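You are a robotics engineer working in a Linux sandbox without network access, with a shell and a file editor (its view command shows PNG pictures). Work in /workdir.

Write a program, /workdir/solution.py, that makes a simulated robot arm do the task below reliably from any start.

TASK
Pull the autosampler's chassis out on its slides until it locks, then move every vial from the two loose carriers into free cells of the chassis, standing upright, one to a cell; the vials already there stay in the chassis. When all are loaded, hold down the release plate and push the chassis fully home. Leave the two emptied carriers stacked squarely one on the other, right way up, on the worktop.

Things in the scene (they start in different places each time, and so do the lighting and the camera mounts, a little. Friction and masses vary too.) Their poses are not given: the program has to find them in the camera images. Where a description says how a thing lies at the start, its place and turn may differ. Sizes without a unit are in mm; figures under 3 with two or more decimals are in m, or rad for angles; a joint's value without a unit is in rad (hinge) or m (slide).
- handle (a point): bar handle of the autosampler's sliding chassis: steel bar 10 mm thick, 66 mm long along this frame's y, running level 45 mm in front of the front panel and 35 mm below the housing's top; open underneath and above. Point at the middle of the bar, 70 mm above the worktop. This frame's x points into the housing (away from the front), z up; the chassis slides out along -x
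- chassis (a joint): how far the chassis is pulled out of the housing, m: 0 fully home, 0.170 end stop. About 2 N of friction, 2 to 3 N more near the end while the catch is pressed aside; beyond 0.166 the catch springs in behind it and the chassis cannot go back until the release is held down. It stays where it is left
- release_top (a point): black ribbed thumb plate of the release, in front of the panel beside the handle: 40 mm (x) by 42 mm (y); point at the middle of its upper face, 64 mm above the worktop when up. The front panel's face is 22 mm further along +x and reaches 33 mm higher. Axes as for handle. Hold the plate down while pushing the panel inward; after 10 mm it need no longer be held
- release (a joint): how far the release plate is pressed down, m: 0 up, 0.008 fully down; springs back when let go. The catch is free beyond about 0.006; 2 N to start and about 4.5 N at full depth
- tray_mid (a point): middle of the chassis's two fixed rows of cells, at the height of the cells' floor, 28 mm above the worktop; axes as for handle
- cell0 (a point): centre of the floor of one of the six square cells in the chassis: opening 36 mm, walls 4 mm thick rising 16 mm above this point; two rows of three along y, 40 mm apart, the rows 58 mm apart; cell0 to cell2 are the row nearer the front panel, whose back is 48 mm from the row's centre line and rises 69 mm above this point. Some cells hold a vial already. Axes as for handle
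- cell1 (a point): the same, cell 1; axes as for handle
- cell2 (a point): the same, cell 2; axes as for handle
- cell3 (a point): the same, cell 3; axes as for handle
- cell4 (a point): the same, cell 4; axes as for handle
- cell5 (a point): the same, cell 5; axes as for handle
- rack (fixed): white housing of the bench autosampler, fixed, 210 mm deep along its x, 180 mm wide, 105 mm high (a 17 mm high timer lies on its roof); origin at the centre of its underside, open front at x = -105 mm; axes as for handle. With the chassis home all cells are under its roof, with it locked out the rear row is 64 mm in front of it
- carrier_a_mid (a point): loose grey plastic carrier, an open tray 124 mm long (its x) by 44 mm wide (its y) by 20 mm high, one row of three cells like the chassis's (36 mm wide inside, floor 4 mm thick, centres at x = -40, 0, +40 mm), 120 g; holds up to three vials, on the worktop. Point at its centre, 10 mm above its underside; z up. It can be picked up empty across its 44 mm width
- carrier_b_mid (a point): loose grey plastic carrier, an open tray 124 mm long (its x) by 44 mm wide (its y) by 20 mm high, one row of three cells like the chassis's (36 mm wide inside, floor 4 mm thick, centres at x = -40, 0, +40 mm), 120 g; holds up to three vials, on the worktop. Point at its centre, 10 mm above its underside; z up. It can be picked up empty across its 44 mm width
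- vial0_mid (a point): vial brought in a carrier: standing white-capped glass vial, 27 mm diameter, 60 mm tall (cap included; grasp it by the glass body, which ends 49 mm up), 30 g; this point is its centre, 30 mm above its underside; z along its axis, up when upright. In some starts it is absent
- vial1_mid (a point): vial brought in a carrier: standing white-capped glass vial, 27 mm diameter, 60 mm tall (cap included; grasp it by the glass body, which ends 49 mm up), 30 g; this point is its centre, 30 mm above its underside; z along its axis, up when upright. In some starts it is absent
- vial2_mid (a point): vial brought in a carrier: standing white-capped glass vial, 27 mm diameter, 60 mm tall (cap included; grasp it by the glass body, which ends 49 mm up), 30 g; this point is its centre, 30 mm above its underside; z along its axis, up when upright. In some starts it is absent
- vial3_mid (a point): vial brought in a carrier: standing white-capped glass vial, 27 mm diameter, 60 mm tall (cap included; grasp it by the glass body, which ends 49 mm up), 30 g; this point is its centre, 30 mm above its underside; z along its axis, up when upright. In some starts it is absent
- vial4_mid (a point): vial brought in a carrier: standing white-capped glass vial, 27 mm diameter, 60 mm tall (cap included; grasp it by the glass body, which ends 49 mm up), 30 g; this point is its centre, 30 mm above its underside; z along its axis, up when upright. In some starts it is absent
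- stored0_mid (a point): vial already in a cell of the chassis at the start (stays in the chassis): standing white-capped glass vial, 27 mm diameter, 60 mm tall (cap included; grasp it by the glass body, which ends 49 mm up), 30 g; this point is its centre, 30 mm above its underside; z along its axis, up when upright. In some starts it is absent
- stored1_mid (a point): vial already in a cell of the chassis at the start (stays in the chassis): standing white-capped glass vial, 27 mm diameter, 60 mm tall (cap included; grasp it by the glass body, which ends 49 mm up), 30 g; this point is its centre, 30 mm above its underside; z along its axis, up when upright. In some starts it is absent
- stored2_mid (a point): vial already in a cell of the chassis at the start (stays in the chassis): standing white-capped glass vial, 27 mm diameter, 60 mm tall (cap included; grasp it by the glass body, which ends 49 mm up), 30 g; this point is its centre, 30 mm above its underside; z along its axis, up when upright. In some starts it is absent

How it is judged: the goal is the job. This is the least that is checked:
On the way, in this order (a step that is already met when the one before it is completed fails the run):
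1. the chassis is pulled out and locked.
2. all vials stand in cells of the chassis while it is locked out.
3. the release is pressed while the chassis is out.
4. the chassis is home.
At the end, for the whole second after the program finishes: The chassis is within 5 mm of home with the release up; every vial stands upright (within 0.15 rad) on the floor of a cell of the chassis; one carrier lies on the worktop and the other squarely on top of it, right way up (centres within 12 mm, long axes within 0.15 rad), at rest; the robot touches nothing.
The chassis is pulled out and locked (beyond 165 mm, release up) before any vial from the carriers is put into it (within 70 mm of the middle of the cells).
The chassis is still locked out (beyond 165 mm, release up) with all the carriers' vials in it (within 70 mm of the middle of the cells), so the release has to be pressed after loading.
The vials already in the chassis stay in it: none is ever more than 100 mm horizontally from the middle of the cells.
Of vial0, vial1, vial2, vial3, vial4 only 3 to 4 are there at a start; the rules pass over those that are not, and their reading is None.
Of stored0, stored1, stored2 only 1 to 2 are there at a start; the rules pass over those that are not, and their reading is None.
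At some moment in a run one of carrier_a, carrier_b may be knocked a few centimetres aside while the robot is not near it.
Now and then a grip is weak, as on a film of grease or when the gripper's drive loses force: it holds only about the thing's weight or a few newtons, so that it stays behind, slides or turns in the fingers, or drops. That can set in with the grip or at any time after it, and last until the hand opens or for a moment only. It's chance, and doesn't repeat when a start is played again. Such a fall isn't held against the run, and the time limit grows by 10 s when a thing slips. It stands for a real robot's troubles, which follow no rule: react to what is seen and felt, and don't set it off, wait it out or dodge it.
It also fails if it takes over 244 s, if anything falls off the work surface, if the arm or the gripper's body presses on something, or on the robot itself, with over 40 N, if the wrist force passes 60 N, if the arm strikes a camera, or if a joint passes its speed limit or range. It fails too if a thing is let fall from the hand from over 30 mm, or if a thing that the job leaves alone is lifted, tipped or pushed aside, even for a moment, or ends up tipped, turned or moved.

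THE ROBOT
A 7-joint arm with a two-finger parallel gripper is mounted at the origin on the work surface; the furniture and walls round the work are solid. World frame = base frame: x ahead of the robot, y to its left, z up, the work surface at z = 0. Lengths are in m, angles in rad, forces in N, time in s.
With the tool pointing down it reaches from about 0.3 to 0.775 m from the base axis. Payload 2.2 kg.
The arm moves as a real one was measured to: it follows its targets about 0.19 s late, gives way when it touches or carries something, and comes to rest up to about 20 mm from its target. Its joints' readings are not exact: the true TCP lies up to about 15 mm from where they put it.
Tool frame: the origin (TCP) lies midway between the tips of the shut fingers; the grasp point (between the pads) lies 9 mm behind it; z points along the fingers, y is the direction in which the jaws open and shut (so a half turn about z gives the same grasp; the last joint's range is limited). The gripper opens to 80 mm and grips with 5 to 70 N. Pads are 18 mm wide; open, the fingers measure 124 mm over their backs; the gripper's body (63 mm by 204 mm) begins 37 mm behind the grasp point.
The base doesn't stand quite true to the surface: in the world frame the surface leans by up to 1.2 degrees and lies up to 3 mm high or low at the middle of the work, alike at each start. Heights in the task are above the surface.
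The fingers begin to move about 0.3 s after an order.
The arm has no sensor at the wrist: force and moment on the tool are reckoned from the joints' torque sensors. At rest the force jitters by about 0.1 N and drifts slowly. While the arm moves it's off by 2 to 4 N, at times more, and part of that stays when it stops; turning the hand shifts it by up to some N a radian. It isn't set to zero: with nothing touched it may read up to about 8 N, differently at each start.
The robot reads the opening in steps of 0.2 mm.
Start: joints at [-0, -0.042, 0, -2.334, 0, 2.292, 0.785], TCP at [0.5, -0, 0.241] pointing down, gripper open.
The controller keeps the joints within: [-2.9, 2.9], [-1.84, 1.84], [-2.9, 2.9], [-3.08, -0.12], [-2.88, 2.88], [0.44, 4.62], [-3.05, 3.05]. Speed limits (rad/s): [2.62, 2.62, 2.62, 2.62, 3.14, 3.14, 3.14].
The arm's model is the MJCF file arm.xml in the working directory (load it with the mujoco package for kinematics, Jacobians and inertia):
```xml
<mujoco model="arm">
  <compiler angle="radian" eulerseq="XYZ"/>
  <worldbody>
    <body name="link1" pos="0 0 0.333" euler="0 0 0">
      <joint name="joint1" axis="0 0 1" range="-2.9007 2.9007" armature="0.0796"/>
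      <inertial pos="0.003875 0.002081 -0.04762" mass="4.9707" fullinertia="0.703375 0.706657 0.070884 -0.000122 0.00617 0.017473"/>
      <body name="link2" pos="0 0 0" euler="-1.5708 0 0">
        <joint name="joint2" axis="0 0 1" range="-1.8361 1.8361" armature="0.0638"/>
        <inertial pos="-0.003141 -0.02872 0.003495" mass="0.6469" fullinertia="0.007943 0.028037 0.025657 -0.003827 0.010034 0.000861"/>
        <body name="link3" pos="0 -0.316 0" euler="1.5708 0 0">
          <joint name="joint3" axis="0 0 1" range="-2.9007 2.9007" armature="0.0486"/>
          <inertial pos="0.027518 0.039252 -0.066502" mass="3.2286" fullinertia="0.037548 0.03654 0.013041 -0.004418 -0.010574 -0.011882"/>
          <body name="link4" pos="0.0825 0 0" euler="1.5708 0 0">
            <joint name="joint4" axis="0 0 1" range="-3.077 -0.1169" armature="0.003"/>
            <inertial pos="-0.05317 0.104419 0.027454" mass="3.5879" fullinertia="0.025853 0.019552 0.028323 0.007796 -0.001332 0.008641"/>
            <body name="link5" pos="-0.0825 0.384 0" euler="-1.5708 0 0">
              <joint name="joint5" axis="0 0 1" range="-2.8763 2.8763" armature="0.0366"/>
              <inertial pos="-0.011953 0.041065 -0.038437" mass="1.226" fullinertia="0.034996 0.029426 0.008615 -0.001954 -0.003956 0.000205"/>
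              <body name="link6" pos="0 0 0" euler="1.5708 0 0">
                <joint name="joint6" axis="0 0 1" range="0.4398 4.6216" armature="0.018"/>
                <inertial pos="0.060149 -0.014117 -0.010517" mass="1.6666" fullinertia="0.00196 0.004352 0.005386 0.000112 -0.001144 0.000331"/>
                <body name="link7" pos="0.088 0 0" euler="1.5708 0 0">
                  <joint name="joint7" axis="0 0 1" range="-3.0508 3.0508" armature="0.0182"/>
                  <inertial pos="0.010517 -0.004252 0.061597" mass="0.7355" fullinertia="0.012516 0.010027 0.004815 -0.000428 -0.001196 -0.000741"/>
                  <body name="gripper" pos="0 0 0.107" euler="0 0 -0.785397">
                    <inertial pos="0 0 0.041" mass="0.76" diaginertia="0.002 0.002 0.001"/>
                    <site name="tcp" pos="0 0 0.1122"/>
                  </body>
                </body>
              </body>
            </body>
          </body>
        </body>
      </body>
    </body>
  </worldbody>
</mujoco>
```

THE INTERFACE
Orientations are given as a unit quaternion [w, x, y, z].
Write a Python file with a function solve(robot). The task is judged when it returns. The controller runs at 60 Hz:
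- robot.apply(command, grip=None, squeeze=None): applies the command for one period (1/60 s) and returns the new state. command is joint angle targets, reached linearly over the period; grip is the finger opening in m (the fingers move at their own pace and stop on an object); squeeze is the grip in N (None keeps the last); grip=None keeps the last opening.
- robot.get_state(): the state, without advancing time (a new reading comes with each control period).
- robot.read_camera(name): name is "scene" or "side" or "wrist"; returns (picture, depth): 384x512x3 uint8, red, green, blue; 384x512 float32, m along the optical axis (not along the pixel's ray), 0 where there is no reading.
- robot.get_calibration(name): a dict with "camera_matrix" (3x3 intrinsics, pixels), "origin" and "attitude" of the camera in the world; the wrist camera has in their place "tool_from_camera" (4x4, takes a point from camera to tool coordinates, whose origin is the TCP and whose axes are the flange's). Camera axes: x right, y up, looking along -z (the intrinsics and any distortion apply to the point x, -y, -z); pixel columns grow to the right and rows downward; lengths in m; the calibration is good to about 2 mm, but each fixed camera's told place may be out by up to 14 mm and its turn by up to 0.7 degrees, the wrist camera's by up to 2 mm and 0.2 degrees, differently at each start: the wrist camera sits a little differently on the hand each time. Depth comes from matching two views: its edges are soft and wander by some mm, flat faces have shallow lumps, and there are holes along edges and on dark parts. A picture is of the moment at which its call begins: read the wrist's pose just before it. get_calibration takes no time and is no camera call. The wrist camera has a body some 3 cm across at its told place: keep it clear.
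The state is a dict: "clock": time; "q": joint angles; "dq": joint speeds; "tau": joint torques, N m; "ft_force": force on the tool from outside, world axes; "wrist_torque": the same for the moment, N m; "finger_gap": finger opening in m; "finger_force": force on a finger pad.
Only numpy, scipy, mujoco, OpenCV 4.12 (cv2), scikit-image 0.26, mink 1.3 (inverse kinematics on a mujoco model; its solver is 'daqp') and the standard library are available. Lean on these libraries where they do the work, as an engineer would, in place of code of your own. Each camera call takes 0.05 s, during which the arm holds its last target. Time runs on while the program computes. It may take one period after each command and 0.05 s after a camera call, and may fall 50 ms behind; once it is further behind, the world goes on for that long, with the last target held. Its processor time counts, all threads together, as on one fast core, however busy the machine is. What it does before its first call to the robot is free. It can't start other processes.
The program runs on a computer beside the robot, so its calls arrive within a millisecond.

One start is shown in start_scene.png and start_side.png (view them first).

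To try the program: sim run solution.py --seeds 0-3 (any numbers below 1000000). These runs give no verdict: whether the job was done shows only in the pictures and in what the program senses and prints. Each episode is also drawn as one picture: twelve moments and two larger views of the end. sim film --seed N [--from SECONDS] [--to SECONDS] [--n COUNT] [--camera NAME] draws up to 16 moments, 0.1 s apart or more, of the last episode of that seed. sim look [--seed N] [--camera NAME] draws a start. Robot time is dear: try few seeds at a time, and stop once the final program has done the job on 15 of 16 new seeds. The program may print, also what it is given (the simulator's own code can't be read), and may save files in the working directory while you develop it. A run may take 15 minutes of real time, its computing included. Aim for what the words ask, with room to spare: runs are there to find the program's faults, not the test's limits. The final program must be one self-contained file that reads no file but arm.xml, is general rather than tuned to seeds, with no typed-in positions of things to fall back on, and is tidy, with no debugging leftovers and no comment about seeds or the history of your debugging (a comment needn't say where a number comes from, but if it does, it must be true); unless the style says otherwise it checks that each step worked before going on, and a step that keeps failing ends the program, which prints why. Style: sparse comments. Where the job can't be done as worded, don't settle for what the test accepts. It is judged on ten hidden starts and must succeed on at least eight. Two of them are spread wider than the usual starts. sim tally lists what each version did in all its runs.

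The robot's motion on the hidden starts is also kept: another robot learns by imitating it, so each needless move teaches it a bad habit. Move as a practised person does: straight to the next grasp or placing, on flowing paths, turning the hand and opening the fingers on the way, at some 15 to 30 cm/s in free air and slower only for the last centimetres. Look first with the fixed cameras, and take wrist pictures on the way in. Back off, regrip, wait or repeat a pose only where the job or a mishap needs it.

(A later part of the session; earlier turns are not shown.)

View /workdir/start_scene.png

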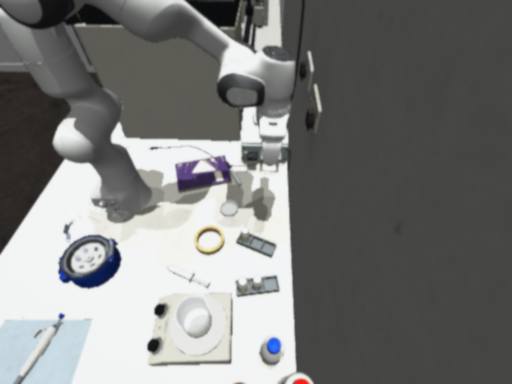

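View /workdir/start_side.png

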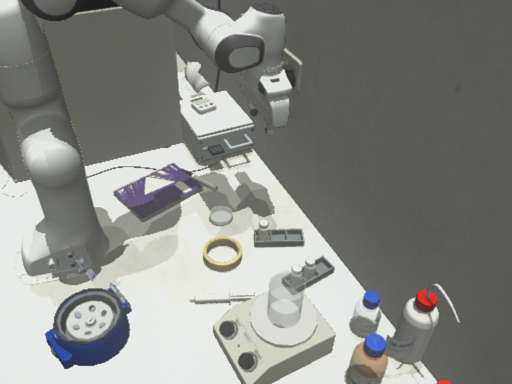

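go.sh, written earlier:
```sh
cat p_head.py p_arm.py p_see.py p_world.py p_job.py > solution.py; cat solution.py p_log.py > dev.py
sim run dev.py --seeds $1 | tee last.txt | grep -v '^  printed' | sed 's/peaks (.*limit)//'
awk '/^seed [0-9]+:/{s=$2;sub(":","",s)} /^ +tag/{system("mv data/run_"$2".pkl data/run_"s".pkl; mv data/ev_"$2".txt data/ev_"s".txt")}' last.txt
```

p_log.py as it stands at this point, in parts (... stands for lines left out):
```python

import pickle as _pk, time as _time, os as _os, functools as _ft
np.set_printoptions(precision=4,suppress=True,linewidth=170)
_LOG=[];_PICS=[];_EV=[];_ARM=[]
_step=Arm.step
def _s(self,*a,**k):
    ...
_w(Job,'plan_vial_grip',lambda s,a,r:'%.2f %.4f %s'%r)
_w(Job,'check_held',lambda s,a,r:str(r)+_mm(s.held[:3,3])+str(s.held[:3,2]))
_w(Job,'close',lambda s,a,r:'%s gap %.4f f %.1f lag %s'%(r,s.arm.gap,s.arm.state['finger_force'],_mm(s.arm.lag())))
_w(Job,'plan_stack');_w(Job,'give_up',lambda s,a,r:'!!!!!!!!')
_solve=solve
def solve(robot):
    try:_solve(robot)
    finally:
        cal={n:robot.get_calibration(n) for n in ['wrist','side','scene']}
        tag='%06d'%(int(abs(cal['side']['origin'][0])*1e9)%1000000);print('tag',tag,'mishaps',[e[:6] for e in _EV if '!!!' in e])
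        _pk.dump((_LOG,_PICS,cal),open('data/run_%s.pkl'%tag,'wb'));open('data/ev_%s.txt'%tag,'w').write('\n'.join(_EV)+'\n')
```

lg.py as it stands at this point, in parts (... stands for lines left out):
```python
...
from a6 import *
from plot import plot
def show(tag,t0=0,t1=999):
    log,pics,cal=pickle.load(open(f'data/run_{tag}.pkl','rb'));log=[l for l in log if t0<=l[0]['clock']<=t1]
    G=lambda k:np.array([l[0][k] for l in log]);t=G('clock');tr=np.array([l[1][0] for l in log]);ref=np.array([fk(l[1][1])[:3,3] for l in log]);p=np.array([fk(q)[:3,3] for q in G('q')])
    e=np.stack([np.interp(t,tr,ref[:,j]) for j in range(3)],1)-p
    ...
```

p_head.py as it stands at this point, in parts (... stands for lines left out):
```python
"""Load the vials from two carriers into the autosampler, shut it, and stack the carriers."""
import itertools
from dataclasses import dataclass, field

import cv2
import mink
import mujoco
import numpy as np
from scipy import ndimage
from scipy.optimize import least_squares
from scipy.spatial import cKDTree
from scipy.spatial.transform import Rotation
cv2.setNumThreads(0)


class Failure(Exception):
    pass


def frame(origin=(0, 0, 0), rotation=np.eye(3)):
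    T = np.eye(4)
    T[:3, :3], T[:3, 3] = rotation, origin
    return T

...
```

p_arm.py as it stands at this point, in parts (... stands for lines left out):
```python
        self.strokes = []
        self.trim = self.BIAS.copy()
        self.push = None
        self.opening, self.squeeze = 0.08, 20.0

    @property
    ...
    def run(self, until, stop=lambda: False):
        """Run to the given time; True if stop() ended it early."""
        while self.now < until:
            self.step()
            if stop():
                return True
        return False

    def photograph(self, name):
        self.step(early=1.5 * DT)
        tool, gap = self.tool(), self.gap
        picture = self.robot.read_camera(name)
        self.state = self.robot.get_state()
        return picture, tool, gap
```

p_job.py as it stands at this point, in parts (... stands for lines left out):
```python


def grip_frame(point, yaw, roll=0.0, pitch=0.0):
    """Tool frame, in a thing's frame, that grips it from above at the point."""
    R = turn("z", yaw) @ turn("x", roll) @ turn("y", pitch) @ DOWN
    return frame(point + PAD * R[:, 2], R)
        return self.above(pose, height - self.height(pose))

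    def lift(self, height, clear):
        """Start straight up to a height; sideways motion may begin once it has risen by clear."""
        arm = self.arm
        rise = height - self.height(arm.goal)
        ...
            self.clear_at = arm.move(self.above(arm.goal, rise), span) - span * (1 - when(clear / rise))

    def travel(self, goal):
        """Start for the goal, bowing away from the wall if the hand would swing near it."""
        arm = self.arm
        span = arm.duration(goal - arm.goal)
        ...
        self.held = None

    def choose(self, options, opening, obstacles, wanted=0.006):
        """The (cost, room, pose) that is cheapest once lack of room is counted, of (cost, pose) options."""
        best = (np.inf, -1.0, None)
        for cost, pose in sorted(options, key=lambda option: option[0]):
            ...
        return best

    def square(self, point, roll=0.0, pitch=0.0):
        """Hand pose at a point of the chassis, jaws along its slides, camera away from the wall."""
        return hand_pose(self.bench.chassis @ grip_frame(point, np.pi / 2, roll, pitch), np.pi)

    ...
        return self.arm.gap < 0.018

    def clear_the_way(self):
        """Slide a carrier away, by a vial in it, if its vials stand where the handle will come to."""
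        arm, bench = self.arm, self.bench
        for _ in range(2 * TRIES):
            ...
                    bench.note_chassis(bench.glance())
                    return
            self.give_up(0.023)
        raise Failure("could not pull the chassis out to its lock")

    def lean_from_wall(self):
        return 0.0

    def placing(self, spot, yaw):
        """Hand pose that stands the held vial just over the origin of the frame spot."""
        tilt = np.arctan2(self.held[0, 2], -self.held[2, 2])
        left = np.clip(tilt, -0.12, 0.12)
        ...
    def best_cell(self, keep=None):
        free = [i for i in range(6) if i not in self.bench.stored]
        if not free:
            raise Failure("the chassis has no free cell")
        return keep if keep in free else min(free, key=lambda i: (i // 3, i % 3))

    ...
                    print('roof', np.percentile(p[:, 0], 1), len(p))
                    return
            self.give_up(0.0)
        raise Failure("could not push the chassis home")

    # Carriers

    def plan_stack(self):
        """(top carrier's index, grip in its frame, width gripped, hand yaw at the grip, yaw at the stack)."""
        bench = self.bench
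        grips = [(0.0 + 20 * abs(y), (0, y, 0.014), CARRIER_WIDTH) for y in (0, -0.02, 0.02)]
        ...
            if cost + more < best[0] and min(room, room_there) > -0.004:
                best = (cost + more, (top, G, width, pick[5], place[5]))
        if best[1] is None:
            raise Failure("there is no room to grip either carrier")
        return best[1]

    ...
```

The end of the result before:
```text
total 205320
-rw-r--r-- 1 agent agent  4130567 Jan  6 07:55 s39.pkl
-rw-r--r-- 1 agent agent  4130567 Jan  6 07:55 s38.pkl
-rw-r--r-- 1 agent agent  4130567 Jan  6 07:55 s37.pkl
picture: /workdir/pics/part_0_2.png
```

```bash
cd /workdir; sim film --seed 2 --from 27.8 --to 29 --n 12 --camera wrist; python - <<'E'
s=open('p_log.py').read()
s=s.replace("_LOG=[];_PICS=[];_EV=[];_ARM=[]",'''_ARM=[];_F={}
class _Out:
    def __init__(s,k):s.k=k
    def append(s,x):
        if s.k=='ev':
            _F['ev'].write(x+'\\n');_F['ev'].flush()
            if '!!!' in x:print(x)
        else:_pk.dump((s.k,x),_F['run'])
        _F['run'].flush()
_LOG,_PICS,_EV=_Out('log'),_Out('pic'),_Out('ev')''')
s=s[:s.index("def solve(robot)")]+'''def solve(robot):
    cal={n:robot.get_calibration(n) for n in ['wrist','side','scene']}
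    tag='%06d'%(int(abs(cal['side']['origin'][0])*1e9)%1000000);print('tag',tag)
    _F['run']=open('data/run_%s.pkl'%tag,'wb');_F['ev']=open('data/ev_%s.txt'%tag,'w');_Out('cal').append(cal)
    _solve(robot)
'''
open('p_log.py','w').write(s)
s=open('lg.py').read()
s=s.replace("def show(","""def load(tag):
    f=open(f'data/run_{tag}.pkl','rb');o={'log':[],'pic':[],'cal':[]}
    try:
        while 1:k,x=pickle.load(f);o[k].append(x)
    except Exception:pass
    return o['log'],o['pic'],o['cal'][0]
def show(""").replace("log,pics,cal=pickle.load(open(f'data/run_{tag}.pkl','rb'))","log,pics,cal=load(tag)")
open('lg.py','w').write(s)
E
```

View /workdir/pics/part_1_2.png

```text
picture: /workdir/pics/part_1_2.png
```

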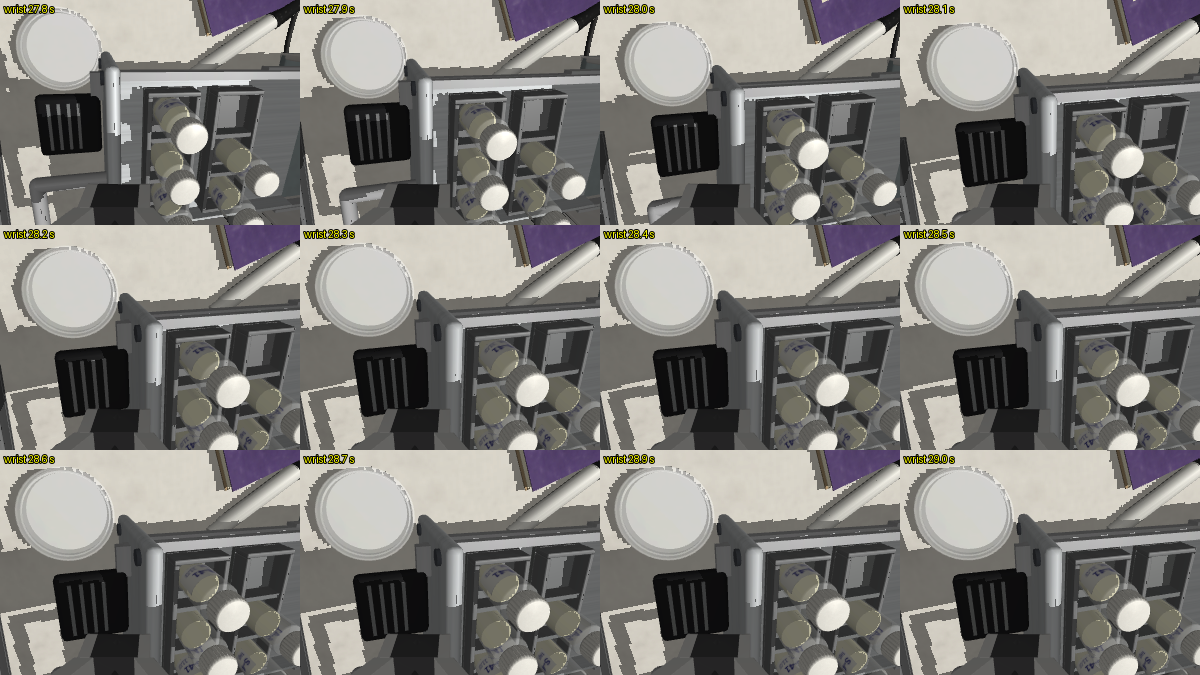

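```bash
cd /workdir; python - <<'E'
s=open('p_head.py').read()
s=s.replace('''class Failure(Exception):
    pass
''','''class Failure(Exception):
    """The job cannot go on."""


class Mishap(Exception):
    """A step went wrong and may be tried again."""
''').replace("dataclass, field","dataclass").replace("from scipy import ndimage\n","")
open('p_head.py','w').write(s)
s=open('p_arm.py').read()
a=s.index("    def halt(");b=s.index("    def step(")
s=s[:a]+'''    @property
    def finish(self):
        return max([self.now] + [start + span for start, span, _, _ in self.strokes])

    def halt(self):
        """Stay where the hand is and stop pressing."""
        self.goal, self.strokes, self.push = self.pose(), [], None

    def brake(self, span=0.5):
        here = self.reference(self.now)
        delta = (self.reference(self.now + DT) - here) / DT * span / 1.875
        self.goal, self.strokes = here + delta / 2, [(self.now - span / 2, span, delta, 0.0)]

'''+s[b:]
s=s.replace('''            self.step()
            if stop():
                return True
''','''            self.step()
            if stop():
                return True
            if self.now > self.settled and norm(self.lag()) > (0.009 if self.push is None else 0.022):
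                self.halt()
                raise Mishap("the hand is blocked")
            if self.gap < self.least_gap:
                self.least_gap = -1.0
                self.brake()
                raise Mishap("the thing slipped out of the fingers")
''').replace("self.opening, self.squeeze = 0.08, 20.0","self.opening, self.squeeze, self.least_gap = 0.08, 20.0, -1.0").replace("self.now > self.settled and ","")
open('p_arm.py','w').write(s)
E
cat > p_job.py <<'E'

# ---------------------------------------------------------------- the job

TRIES = 5
GRIP_HEIGHT = 0.043
EMPTY_HEIGHT = 0.123
CARRY_HEIGHT = 0.116
CLEAR_OF_HANDLE, WELL_CLEAR = 0.047, 0.072


def grip_frame(point, yaw, roll=0.0, pitch=0.0):
    """Tool frame, in a thing's frame, that grips it from above at the point."""
    R = turn("z", yaw) @ turn("x", roll) @ turn("y", pitch) @ DOWN
    return frame(point + PAD * R[:, 2], R)


def shifted(pose, offset):
    return pose + np.r_[offset, 0, 0, 0, 0]


class Job:
    def __init__(self, robot):
        self.arm = Arm(robot)
        self.bench = Bench(self.arm)
        self.clear_at = 0.0
        self.held = None

    def attempt(self, step, purpose):
        for _ in range(TRIES):
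            try:
                return step()
            except Mishap as mishap:
                print(f"{self.arm.state['clock']:.1f} s, trying to {purpose}: {mishap}")
                self.recover()
        raise Failure(f"could not {purpose} in {TRIES} tries")

    def recover(self):
        """Rise clear, keeping a vial that is still well held, and see afresh how things stand."""
        arm = self.arm
        keep = self.held is not None and 0.018 < arm.gap < 0.03 and arm.least_gap > 0
        try:
            if not keep:
                self.let_go(min(max(arm.opening, arm.gap + 0.013), 0.08))
            self.lift(CARRY_HEIGHT + GRIP_HEIGHT if keep else EMPTY_HEIGHT + 0.02, 0.05)
            arm.run(arm.finish)
        except Mishap as mishap:
            print(f"while backing off: {mishap}")
        self.bench.rescan()

    # Strokes. A lift, a travel and a descent overlap as far as the things nearby allow.

    def above(self, pose, rise):
        return shifted(pose, self.bench.worktop[:3, 2] * rise)

    def height(self, pose):
        return into(self.bench.worktop, pose[:3])[2]

    def lift(self, height, clear):
        """Start straight up to a height; sideways motion may begin once it has risen by clear."""
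        arm = self.arm
        rise = height - self.height(arm.goal)
        if rise > 0.002:
            span = 0.35 + rise / 0.24
            self.clear_at = arm.move(self.above(arm.goal, rise), span) - span * (1 - when(clear / rise))

    def travel(self, goal):
        """Start for the goal, bowing away from the wall if the hand would swing near it."""
        arm = self.arm
        span = arm.duration(goal - arm.goal)
        bow = max(0.0, *((0.005 - self.bench.wall_room(arm.goal + s * (goal - arm.goal))) / (4 * s * (1 - s))
                         for s in np.linspace(0.15, 0.85, 8)))
        return arm.move(goal, span, self.clear_at - 0.11 * span, shifted(np.zeros(7), -self.bench.wall[0] * bow))

    def approach(self, goal, look, hover, entry, opening=None, late_look=None, slant=False):
        """Sweep to the hover height and on down towards the goal; returns the time of arrival.

        The looks give a better goal from a picture on the way in. The hand is over the goal (or, with
        slant, in line with it along the fingers) by the time it is down to the entry height.
        """
        arm = self.arm

        def over(pose):
            back = -hand_frame(pose)[:3, 2] if slant else self.bench.worktop[:3, 2]
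            return shifted(pose, back * (hover - self.height(pose)))

        end = self.travel(over(goal))
        if opening is not None:
            arm.run(self.clear_at - 0.2)
            arm.opening = opening
        arm.run(end - 0.4)
        goal = look()
        end = max(end, arm.move(over(goal), arm.duration(over(goal) - arm.goal) + 0.05))
        drop = max(hover - self.height(goal), 0.01)
        span = 0.55 + drop / 0.16
        end = arm.move(goal, span, end - 0.1 - span * when((hover - entry) / drop))
        if late_look:
            arm.run(end - span * (1 - when(1 - 0.05 / drop)))
            goal = late_look()
            end = max(end, arm.move(goal, 0.3 + norm(goal[:3] - arm.goal[:3]) / 0.04))
        return end

    def close(self, arrival, width, squeeze):
        """Shut the fingers as the hand arrives, on something about that wide."""
        arm = self.arm
        arm.run(arrival - 0.22)
        arm.opening, arm.squeeze = 0.0, squeeze
        arm.run(arm.now + 0.35)
        arm.run(arm.now + 0.5, lambda: abs(arm.gap - width) < 0.002 and arm.state["finger_force"] > 0.7 * squeeze)
        if abs(arm.gap - width) > 0.003:
            raise Mishap(f"the fingers shut to {arm.gap * 1000:.0f} mm, not {width * 1000:.0f} mm")

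    def let_go(self, opening, meanwhile=lambda: None):
        arm = self.arm
        arm.opening, arm.least_gap, self.held = opening, -1.0, None
        deadline = arm.now + 1.0
        arm.run(arm.finish + DT)
        meanwhile()
        arm.run(deadline, lambda: arm.gap > opening - 0.004)

    def choose(self, options, opening, obstacles, wanted=0.006):
        """The (cost, room, pose) that is cheapest once lack of room is counted, of (cost, pose) options."""
        best = (np.inf, -1.0, None)
        for cost, pose in sorted(options, key=lambda option: option[0]):
            if cost >= best[0]:
                break
            if last_joint(pose) > -3.3:
                room = self.bench.room(pose, opening, obstacles)
                cost += 400 * max(0.0, wanted - room) + pose[6]
                if cost < best[0]:
                    best = (cost, room, pose)
        return best

    def square(self, point, roll=0.0, pitch=0.0):
        """Hand pose at a point of the chassis, jaws along its slides, camera away from the wall."""
        return hand_pose(self.bench.chassis @ grip_frame(point, np.pi / 2, roll, pitch), np.pi)

    # Vials

    def plan_vial_grip(self, vial, near_yaw):
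        bench = self.bench
        along = heading(bench.chassis) + np.pi / 2
        options = []
        for offset, roll in itertools.product(np.arange(-10, 9) * 0.15, (0.0, 0.1, 0.19)):
            T = grip_frame((0, 0, GRIP_HEIGHT), along + offset - heading(vial), -roll)
            pose = hand_pose(vial @ T, np.pi)
            options.append((0.5 * abs(offset) + abs(pose[5] - near_yaw) + 6 * roll, pose))
        return self.choose(options, 0.04, bench.obstacles([vial]))

    def grip_vial(self, vial):
        arm, bench = self.arm, self.bench

        def look():
            nonlocal vial
            seen = bench.note_vials(bench.glance())
            if not seen:
                raise Mishap("no vial shows where one was expected")
            vial = min(seen, key=lambda v: norm((v - vial)[:2, 3]))
            _, room, pose = self.plan_vial_grip(vial, arm.goal[5])
            if room < -0.002:
                raise Mishap("there is no room for the hand round the vial")
            return pose

        def late_look():
            nonlocal vial
            for v in bench.note_vials(bench.glance()):
                if norm((v - vial)[:2, 3]) < 0.008:
                    offset, vial = (v - vial)[:3, 3], v
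                    return shifted(arm.goal, offset)
            return arm.goal

        _, _, goal = self.plan_vial_grip(vial, heading(bench.chassis) + np.pi / 2)
        self.close(self.approach(goal, look, EMPTY_HEIGHT, 0.088, 0.04, late_look), 2 * VIAL_RADIUS, 25.0)
        bench.vials = [v for v in bench.vials if v is not vial]
        self.held, arm.least_gap = frame((0, 0, GRIP_HEIGHT - PAD), turn("y", np.pi)), 0.018

    def slide_aside(self):
        """Slide a carrier away, by a vial in it, if its vials stand where the handle will come to."""
        arm, bench = self.arm, self.bench
        if self.held is not None:
            raise Failure("a vial came out of its carrier before the chassis was open")
        out = bench.housing @ planar(-TRAVEL, 0, 0)
        places = [into(out, v[:3, 3]) for v in bench.vials]
        blocking = [i for i, (x, y, _) in enumerate(places) if x > -CLEAR_OF_HANDLE and -0.1 < y < 0.15]
        if not blocking:
            return False
        # The vial nearest the middle of those in the way draws the carrier along straightest.
        middle = np.mean([places[i] for i in blocking], axis=0)
        self.grip_vial(bench.vials[min(blocking, key=lambda i: norm(places[i] - middle) - 0.3 * places[i][0])])
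        self.held = None
        way = into(out, arm.goal[:3])[0] + WELL_CLEAR
        goal = shifted(self.above(arm.goal, 0.002), -out[:3, 0] * way)
        arm.run(arm.move(goal, 0.5 + way / 0.09) - 0.2)
        self.let_go(0.04, bench.rescan)
        self.lift(EMPTY_HEIGHT, 0.03)
        bench.vials = [v for v in bench.vials if norm(v[:2, 3] - goal[:2]) > 0.021]
        bench.vials.append(frame(self.above(goal, -0.002 - GRIP_HEIGHT)[:3], bench.worktop[:3, :3]))
        return True

    def clear_the_way(self):
        for _ in range(2 * TRIES):
            if not self.attempt(self.slide_aside, "slide a carrier out of the chassis's way"):
                return
        raise Failure("vials still stand in the chassis's way")

    def pull_out(self):
        arm, bench = self.arm, self.bench
        grip = lambda: self.square(BAR + (0, 0, 0.002), -0.14)

        def look():
            if not bench.note_shut_rack(bench.glance()):
                raise Mishap("the handle does not show")
            return grip()

        self.close(self.approach(grip(), look, 0.14, 0.11, 0.028, slant=True), 0.01, 30.0)
        outward, start = -bench.chassis[:3, 0], arm.pose()
        left = TRAVEL + into(bench.housing, bench.chassis[:3, 3])[0]
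        arm.push = 3.0 * outward
        end = arm.move(shifted(arm.goal, outward * (left + 0.013)), 0.6 + left / 0.15)
        arm.run(end - 0.05, lambda: norm(arm.lag()) > 0.018)
        pulled, strain = (arm.pose() - start)[:3] @ outward, arm.lag() @ outward
        arm.halt()
        bench.chassis = bench.chassis @ planar(-pulled, 0, 0)
        print('pulled', pulled, strain)
        if abs(pulled - left) > 0.008 or strain < 0.006 or abs(arm.gap - 0.01) > 0.003:
            raise Mishap("the chassis did not come to its end stop")
        self.let_go(0.023, bench.rescan)
        self.lift(EMPTY_HEIGHT + 0.01, 0.02)
        arm.run(self.clear_at + 0.05)
        bench.note_chassis(bench.glance())

    def placing(self, spot, yaw):
        """Hand pose that stands the held vial just over the origin of the frame spot."""
        tilt = np.arctan2(self.held[0, 2], -self.held[2, 2])
        left = np.clip(tilt, -0.12, 0.12)
        R = spot[:3, :3] @ turn("z", yaw - heading(spot)) @ DOWN @ turn("y", tilt - left)
        foot = out_of(spot, (0, 0, 0.008 + VIAL_RADIUS * abs(left)))
        return hand_pose(frame(foot - R @ out_of(self.held, (0, 0, 0.006)), R), yaw)

    def into_cell(self, i):
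        chassis = self.bench.chassis
        return self.placing(chassis @ frame(CELLS[i]), heading(chassis) + np.pi / 2)

    def best_cell(self, keep=None):
        free = [i for i in range(6) if i not in self.bench.stored]
        if not free:
            raise Failure("the chassis has no free cell")
        return keep if keep in free else min(free)

    def check_held(self, view):
        found = vial_in_hand(view.in_tool, self.held)
        if found is not None:
            self.held = found
        return found is not None

    def stow_vial(self):
        """Carry the gripped vial to a free cell and stand it there."""
        arm, bench = self.arm, self.bench
        cell = self.best_cell()

        def look():
            nonlocal cell
            view = bench.glance((vial_distance, self.held))
            self.check_held(view)
            if not bench.note_chassis(view):
                raise Mishap("the chassis's cells do not show")
            cell = self.best_cell(cell)
            return self.into_cell(cell)

        def late_look():
            bench.note_chassis(bench.glance((vial_distance, self.held)))
            return self.into_cell(cell)

        hover = CARRY_HEIGHT + GRIP_HEIGHT
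        self.lift(hover, 0.064)
        arm.run(self.approach(self.into_cell(cell), look, hover, 0.094 + GRIP_HEIGHT, None, late_look) - 0.15)
        self.let_go(0.036, bench.rescan)
        bench.stored[cell] = CELLS[cell]
        self.lift(EMPTY_HEIGHT + 0.005, 0.03)

    def load_next(self):
        """Load one vial; False if none is left."""
        bench = self.bench
        if self.held is None:
            if not bench.vials:
                return False
            self.grip_vial(min(bench.vials, key=lambda v: norm(v[:2, 3] - self.arm.goal[:2])))
        self.stow_vial()
        return True

    def load(self):
        for _ in range(2 * TRIES):
            if not self.attempt(self.load_next, "load a vial"):
                return
        raise Failure("vials keep turning up outside the chassis")

    def push_home(self):
        """Press the plate with the shut fingers, leaning clear of the roof, and slide it all home."""
        arm, bench = self.arm, self.bench
        press = lambda: self.square(PLATE, -0.25)

        def look():
            if not bench.note_chassis(bench.glance()):
                raise Mishap("the release plate does not show")
            return press()

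        arrival = self.approach(press(), look, EMPTY_HEIGHT + 0.005, 0.114, 0.0, slant=True)
        inward, up = bench.chassis[:3, 0], bench.chassis[:3, 2]
        arm.run(arrival - 0.35)
        arm.push = -3.0 * up
        arm.run(arrival - 0.05)
        start, way = arm.pose(), TRAVEL + 0.016
        print('pressed', into(bench.chassis, start[:3]))
        end = arm.move(shifted(arm.goal, inward * way), 0.6 + way / 0.15)
        blocked = lambda: arm.lag() @ inward > 0.016
        arm.run(end, lambda: blocked() or (arm.pose() - start)[:3] @ inward > 0.025)
        arm.push = 3.0 * inward
        arm.move(self.above(arm.goal, 0.018), 0.5)
        arm.run(end - 0.05, blocked)
        pushed = (arm.pose() - start)[:3] @ inward
        print('pushed', pushed, arm.lag())
        arm.halt()
        bench.chassis = bench.chassis @ planar(min(pushed - 0.006, TRAVEL), 0, 0)
        arm.move(shifted(arm.goal, -inward * 0.015), 0.45)
        self.lift(EMPTY_HEIGHT, 0.01)
        arm.run(arm.now + 0.35)
        view = bench.glance()
        if bench.note_shut_rack(view):
            p = into(view.local(bench.chassis), slab(view.points, 0.1015, 0.108))
            print('roof', np.percentile(p[:, 0], 1), len(p))

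    # Carriers

    def plan_stack(self):
        """(top carrier's index, grip in its frame, width gripped, hand yaw at the grip, yaw at the stack)."""
        bench = self.bench
        grips = [(0.0 + 20 * abs(y), (0, y, 0.014), CARRIER_WIDTH) for y in (0, -0.02, 0.02)]
        grips += [(2.5, (x, 0, 0.017), 0.004) for x in (-0.02, 0.02)]
        best = (np.inf, None)
        for top, (extra, point, width), side in itertools.product((0, 1), grips, (-1, 1)):
            G = grip_frame(point, side * np.pi / 2)
            pick = hand_pose(bench.carriers[top] @ G, np.pi / 2)
            extra += 0.7 * abs(pick[5] - self.arm.goal[5]) + 2 * norm(pick[:2] - self.arm.goal[:2])
            if extra > best[0]:
                continue
            obstacles = bench.obstacles(bench.carriers[top:top + 1])
            cost, room, _ = self.choose([(extra, pick)], width + 0.016, obstacles)
            places = [hand_pose(bench.carriers[1 - top] @ planar(0, 0, a, CARRIER_HEIGHT) @ G, np.pi / 2) for a in (0, np.pi)]
            more, room_there, place = self.choose([(0.7 * abs(p[5] - pick[5]), p) for p in places], width + 0.016,
                                                  bench.obstacles(bench.carriers))
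            if cost + more < best[0] and min(room, room_there) > -0.004:
                best = (cost + more, (top, G, width, pick[5], place[5]))
        if best[1] is None:
            raise Failure("there is no room to grip either carrier")
        return best[1]

    def stack(self):
        arm, bench = self.arm, self.bench
        top, G, width, pick_yaw, place_yaw = self.plan_stack()
        print('stack', top, G[:3, 3], width, pick_yaw, place_yaw)

        def facing(T, yaw):
            return min((hand_pose(T @ planar(0, 0, a) @ G, yaw) for a in (0, np.pi)), key=lambda p: abs(p[5] - yaw))

        pick = lambda: facing(bench.carriers[top], pick_yaw)
        place = lambda: facing(bench.carriers[1 - top] @ frame((0, 0, CARRIER_HEIGHT + 0.0015)), place_yaw)

        def look():
            view = bench.glance()
            bench.note_carrier(view, 1 - top, 0.012)
            if not bench.note_carrier(view, top):
                raise Mishap("the carrier does not show where it was expected")
            return pick()

        def look_under():
            bench.note_carrier(bench.glance((CARRIER_BLOCK.distance, self.held)), 1 - top, 0.012)
            return place()

        self.close(self.approach(pick(), look, 0.1, 0.05, width + 0.016, look), width, 35.0)
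        self.held, arm.least_gap = np.linalg.inv(G), width - 0.003
        self.lift(0.056, 0.026)
        arm.run(self.approach(place(), look_under, 0.056, 0.042) - 0.15)
        self.let_go(width + 0.016)
        self.lift(0.13, 0.02)
        arm.run(arm.finish - 0.1)
        view = bench.glance()
        T, n = fit(CARRIER, slab(view.points, 0.026, 0.045), view.local(bench.carriers[1 - top]) @ frame((0, 0, 0.02)))
        U, m = fit(CARRIER, slab(view.points, 0.003, 0.017), view.local(bench.carriers[1 - top]))
        print('stacked', n, m, into(view.local(bench.carriers[1 - top]), T[:3, 3]), into(U, T[:3, 3]), heading(T) - heading(U))


def solve(robot):
    try:
        job = Job(robot)
        job.clear_the_way()
        job.attempt(job.pull_out, "pull the chassis out")
        job.load()
        job.attempt(job.push_home, "push the chassis home")
        job.attempt(job.stack, "stack the carriers")
    except Failure as failure:
        print("Stopped:", failure)
E
sed -i "s/_w(Job,'give_up',lambda s,a,r:'!!!!!!!!')/_w(Job,'recover')/" p_log.py
bash go.sh 2; cat data/ev_2.txt; python lg.py 2
```

View /workdir/pics/p.png

View /workdir/pics/w.png

```text
seed 2: ran (37.84 s, 1.49 s of it while the program computed)
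  : {'wrist_N': 12.42, 'joint_speed': 0.63}
    tag 957073
    pulled 0.17217575111061237 0.010258626406916844
    pressed [0.0235 0.0689 0.0687]
    pushed 0.17822234982642526 [-0.0003  0.0068  0.0006]
    roof 0.052894704389484265 9752
    stack 0 [0.    0.    0.005] 0.044 2.970796326794897 2.8707963267948964
    stacked 1078 0 [-0.0007  0.0009  0.0199] [-0.0007  0.0009  0.0199] -0.0024711852874159668
seed 2 drawn, picture: /workdir/pics/film_44_2.png
1 run
  0.20 note_vials       16ms [513.1, -150.1, 13.3] [437.0, -138.2, 10.5]
  0.00 survey          534ms carriers [501.9, -247.9, 11.0] 1.400 [477.9, -148.0, 8.1] 1.300 vials [513.1, -150.1] [437.0, -138.2] [466.7, -242.0] [541.5, -254.4] rack [496.4, 94.3, 3.5] 1.486 wall [642.5, 2.0, 10.3][0.9994 0.0034 0.0331]
  2.73 glance           16ms 
  2.79 note_shut_rack   24ms True[498.9, 96.5, 4.7] 1.488
  2.79 close           197ms None gap 0.0094 f 30.2 lag [0.2, -0.1, 0.5]
  5.83 rescan          119ms carriers [501.9, -247.9, 11.0] 1.400 [477.9, -148.0, 8.1] 1.300 vials [437.0, -138.2] [541.5, -254.4] [466.7, -242.0] [513.1, -150.1]
  6.53 glance           18ms 
  6.60 note_chassis     70ms True[479.3, -74.7, 6.2] 1.489{}
  6.60 plan_vial_grip    8ms 0.00 0.0093 [ 0.4356 -0.1373  0.0535 -0.0214 -0.0332  3.0599  0.    ]
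  6.88 glance           12ms 
  6.94 note_vials       31ms [510.4, -149.8, 12.7] [434.2, -137.7, 10.0]
  6.94 plan_vial_grip    8ms 0.00 0.0087 [ 0.4329 -0.1366  0.053  -0.0237 -0.0312  3.0599  0.    ]
  7.38 glance           13ms 
  7.44 note_vials       20ms [432.7, -135.4, 9.9]
  7.44 close           121ms None gap 0.0256 f 25.0 lag [0.4, 0.0, 0.6]
  9.26 glance           17ms 
  9.32 check_held        4ms True[1.2, -0.4, 30.1][-0.0329  0.     -0.9995]
  9.32 note_chassis     67ms True[480.4, -72.9, 6.6] 1.489{0: '[-0.9, -0.1]'}
  9.91 glance           23ms 
  9.97 note_chassis     75ms True[482.0, -71.5, 6.8] 1.489{0: '[-0.9, -0.1]'}
 10.53 rescan          132ms carriers [501.9, -247.9, 11.0] 1.400 [477.9, -148.0, 8.1] 1.300 vials [541.5, -254.4] [466.7, -242.0] [510.4, -149.8]
 10.78 plan_vial_grip    5ms 0.00 0.0079 [ 0.509  -0.1488  0.0556 -0.0237 -0.0312  3.059   0.    ]
 11.69 glance           15ms 
 11.76 note_vials       24ms [510.5, -148.9, 12.6]
 11.76 plan_vial_grip    8ms 0.00 0.0080 [ 0.5092 -0.1479  0.0555 -0.0215 -0.0309  3.059   0.    ]
 12.19 glance           15ms 
 12.26 note_vials       16ms [508.2, -150.6, 11.9]
 12.26 close           120ms None gap 0.0258 f 25.0 lag [0.1, 0.2, 0.6]
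 14.19 glance           15ms 
 14.26 check_held        8ms True[0.5, -0.1, 54.9][ 0.0092  0.     -1.    ]
 14.26 note_chassis     54ms True[481.4, -71.6, 7.0] 1.492{0: '[-1.4, 0.1]', 1: '[0.2, -2.6]'}
 14.60 glance           19ms 
 14.67 note_chassis     69ms True[482.1, -70.2, 7.1] 1.488{0: '[-1.4, 0.1]', 1: '[0.2, -2.6]'}
 15.23 rescan          124ms carriers [501.9, -247.9, 11.0] 1.400 [477.9, -148.0, 8.1] 1.300 vials [541.5, -254.4] [466.7, -242.0]
 15.47 plan_vial_grip    7ms 0.00 0.0180 [ 0.4653 -0.241   0.0567 -0.0214 -0.0332  3.058   0.    ]
 16.79 glance           14ms 
 16.86 note_vials        8ms [458.7, -237.3, 12.5]
 16.86 plan_vial_grip    4ms 0.00 0.0171 [ 0.4575 -0.2362  0.0555 -0.0245 -0.0287  3.058   0.    ]
 17.29 glance           16ms 
 17.36 note_vials        8ms [457.0, -237.7, 12.0]
 17.36 close           133ms None gap 0.0258 f 25.0 lag [-0.1, 0.0, 0.6]
 19.76 glance           13ms 
 19.82 check_held        4ms True[1.6, -0.3, 30.7][-0.0394  0.     -0.9992]
 19.82 note_chassis     76ms True[482.4, -73.5, 7.8] 1.487{0: '[-0.6, -0.1]', 1: '[1.0, -3.1]', 2: '[-1.7, -0.3]'}
 20.35 glance           13ms 
 20.42 note_chassis     51ms True[483.0, -72.7, 7.6] 1.486{0: '[-1.2, -0.2]', 1: '[0.1, -2.9]', 2: '[-1.3, -0.2]'}
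 20.95 rescan          101ms carriers [501.9, -247.9, 11.0] 1.400 [477.9, -148.0, 8.1] 1.300 vials [541.5, -254.4]
 21.18 plan_vial_grip    5ms 0.00 0.0180 [ 0.5401 -0.2535  0.0594 -0.0214 -0.0332  3.0563  0.    ]
 22.67 glance           10ms 
 22.73 note_vials        4ms [535.8, -252.8, 14.5]
 22.73 plan_vial_grip    4ms 0.00 0.0161 [ 0.5347 -0.2516  0.0575 -0.0264 -0.0273  3.0563  0.    ]
 23.17 glance            8ms 
 23.23 note_vials        8ms [534.1, -252.6, 14.0]
 23.23 close            69ms None gap 0.0261 f 19.3 lag [0.2, 0.1, 0.5]
 25.68 glance           13ms 
 25.75 check_held        4ms True[0.5, -0.3, 30.4][-0.0099  0.     -1.    ]
 25.75 note_chassis     88ms True[483.2, -73.0, 9.9] 1.491{0: '[-1.2, -0.2]', 1: '[0.3, -2.0]', 2: '[-0.8, -0.1]', 3: '[0.8, -1.9]'}
 26.25 glance           12ms 
 26.32 note_chassis     80ms True[483.5, -70.9, 6.6] 1.489{0: '[-0.8, 0.8]', 1: '[0.4, -2.1]', 2: '[-1.1, 0.3]', 3: '[0.8, -1.9]'}
 26.87 rescan          100ms carriers [501.9, -247.9, 11.0] 1.400 [477.9, -148.0, 8.1] 1.300 vials 
 27.93 glance           12ms 
 27.99 note_chassis     48ms True[481.5, -72.1, 7.1] 1.490{0: '[-0.8, 0.8]', 1: '[0.5, -2.7]', 2: '[-0.6, -0.7]', 3: '[0.8, -1.9]', 4: '[1.7, -2.1]'}
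 31.07 glance           11ms 
 31.14 note_shut_rack   24ms True[473.5, 100.6, 4.6] 1.481
 31.14 plan_stack        4ms 
 32.66 glance            9ms 
 32.73 note_carrier     16ms True1[468.0, -143.8, 5.9] 1.438
 32.73 note_carrier     16ms True0[496.2, -245.6, 9.3] 1.387
 33.23 glance            7ms 
 33.29 note_carrier     20ms True1[466.5, -143.8, 5.5] 1.437
 33.29 note_carrier     16ms True0[494.8, -245.2, 8.8] 1.387
 33.29 close            71ms None gap 0.0438 f 35.0 lag [-0.0, -0.1, 0.6]
 34.73 glance           20ms 
 34.79 note_carrier     24ms True1[467.6, -142.5, 6.0] 1.439
 36.48 glance           11ms
```

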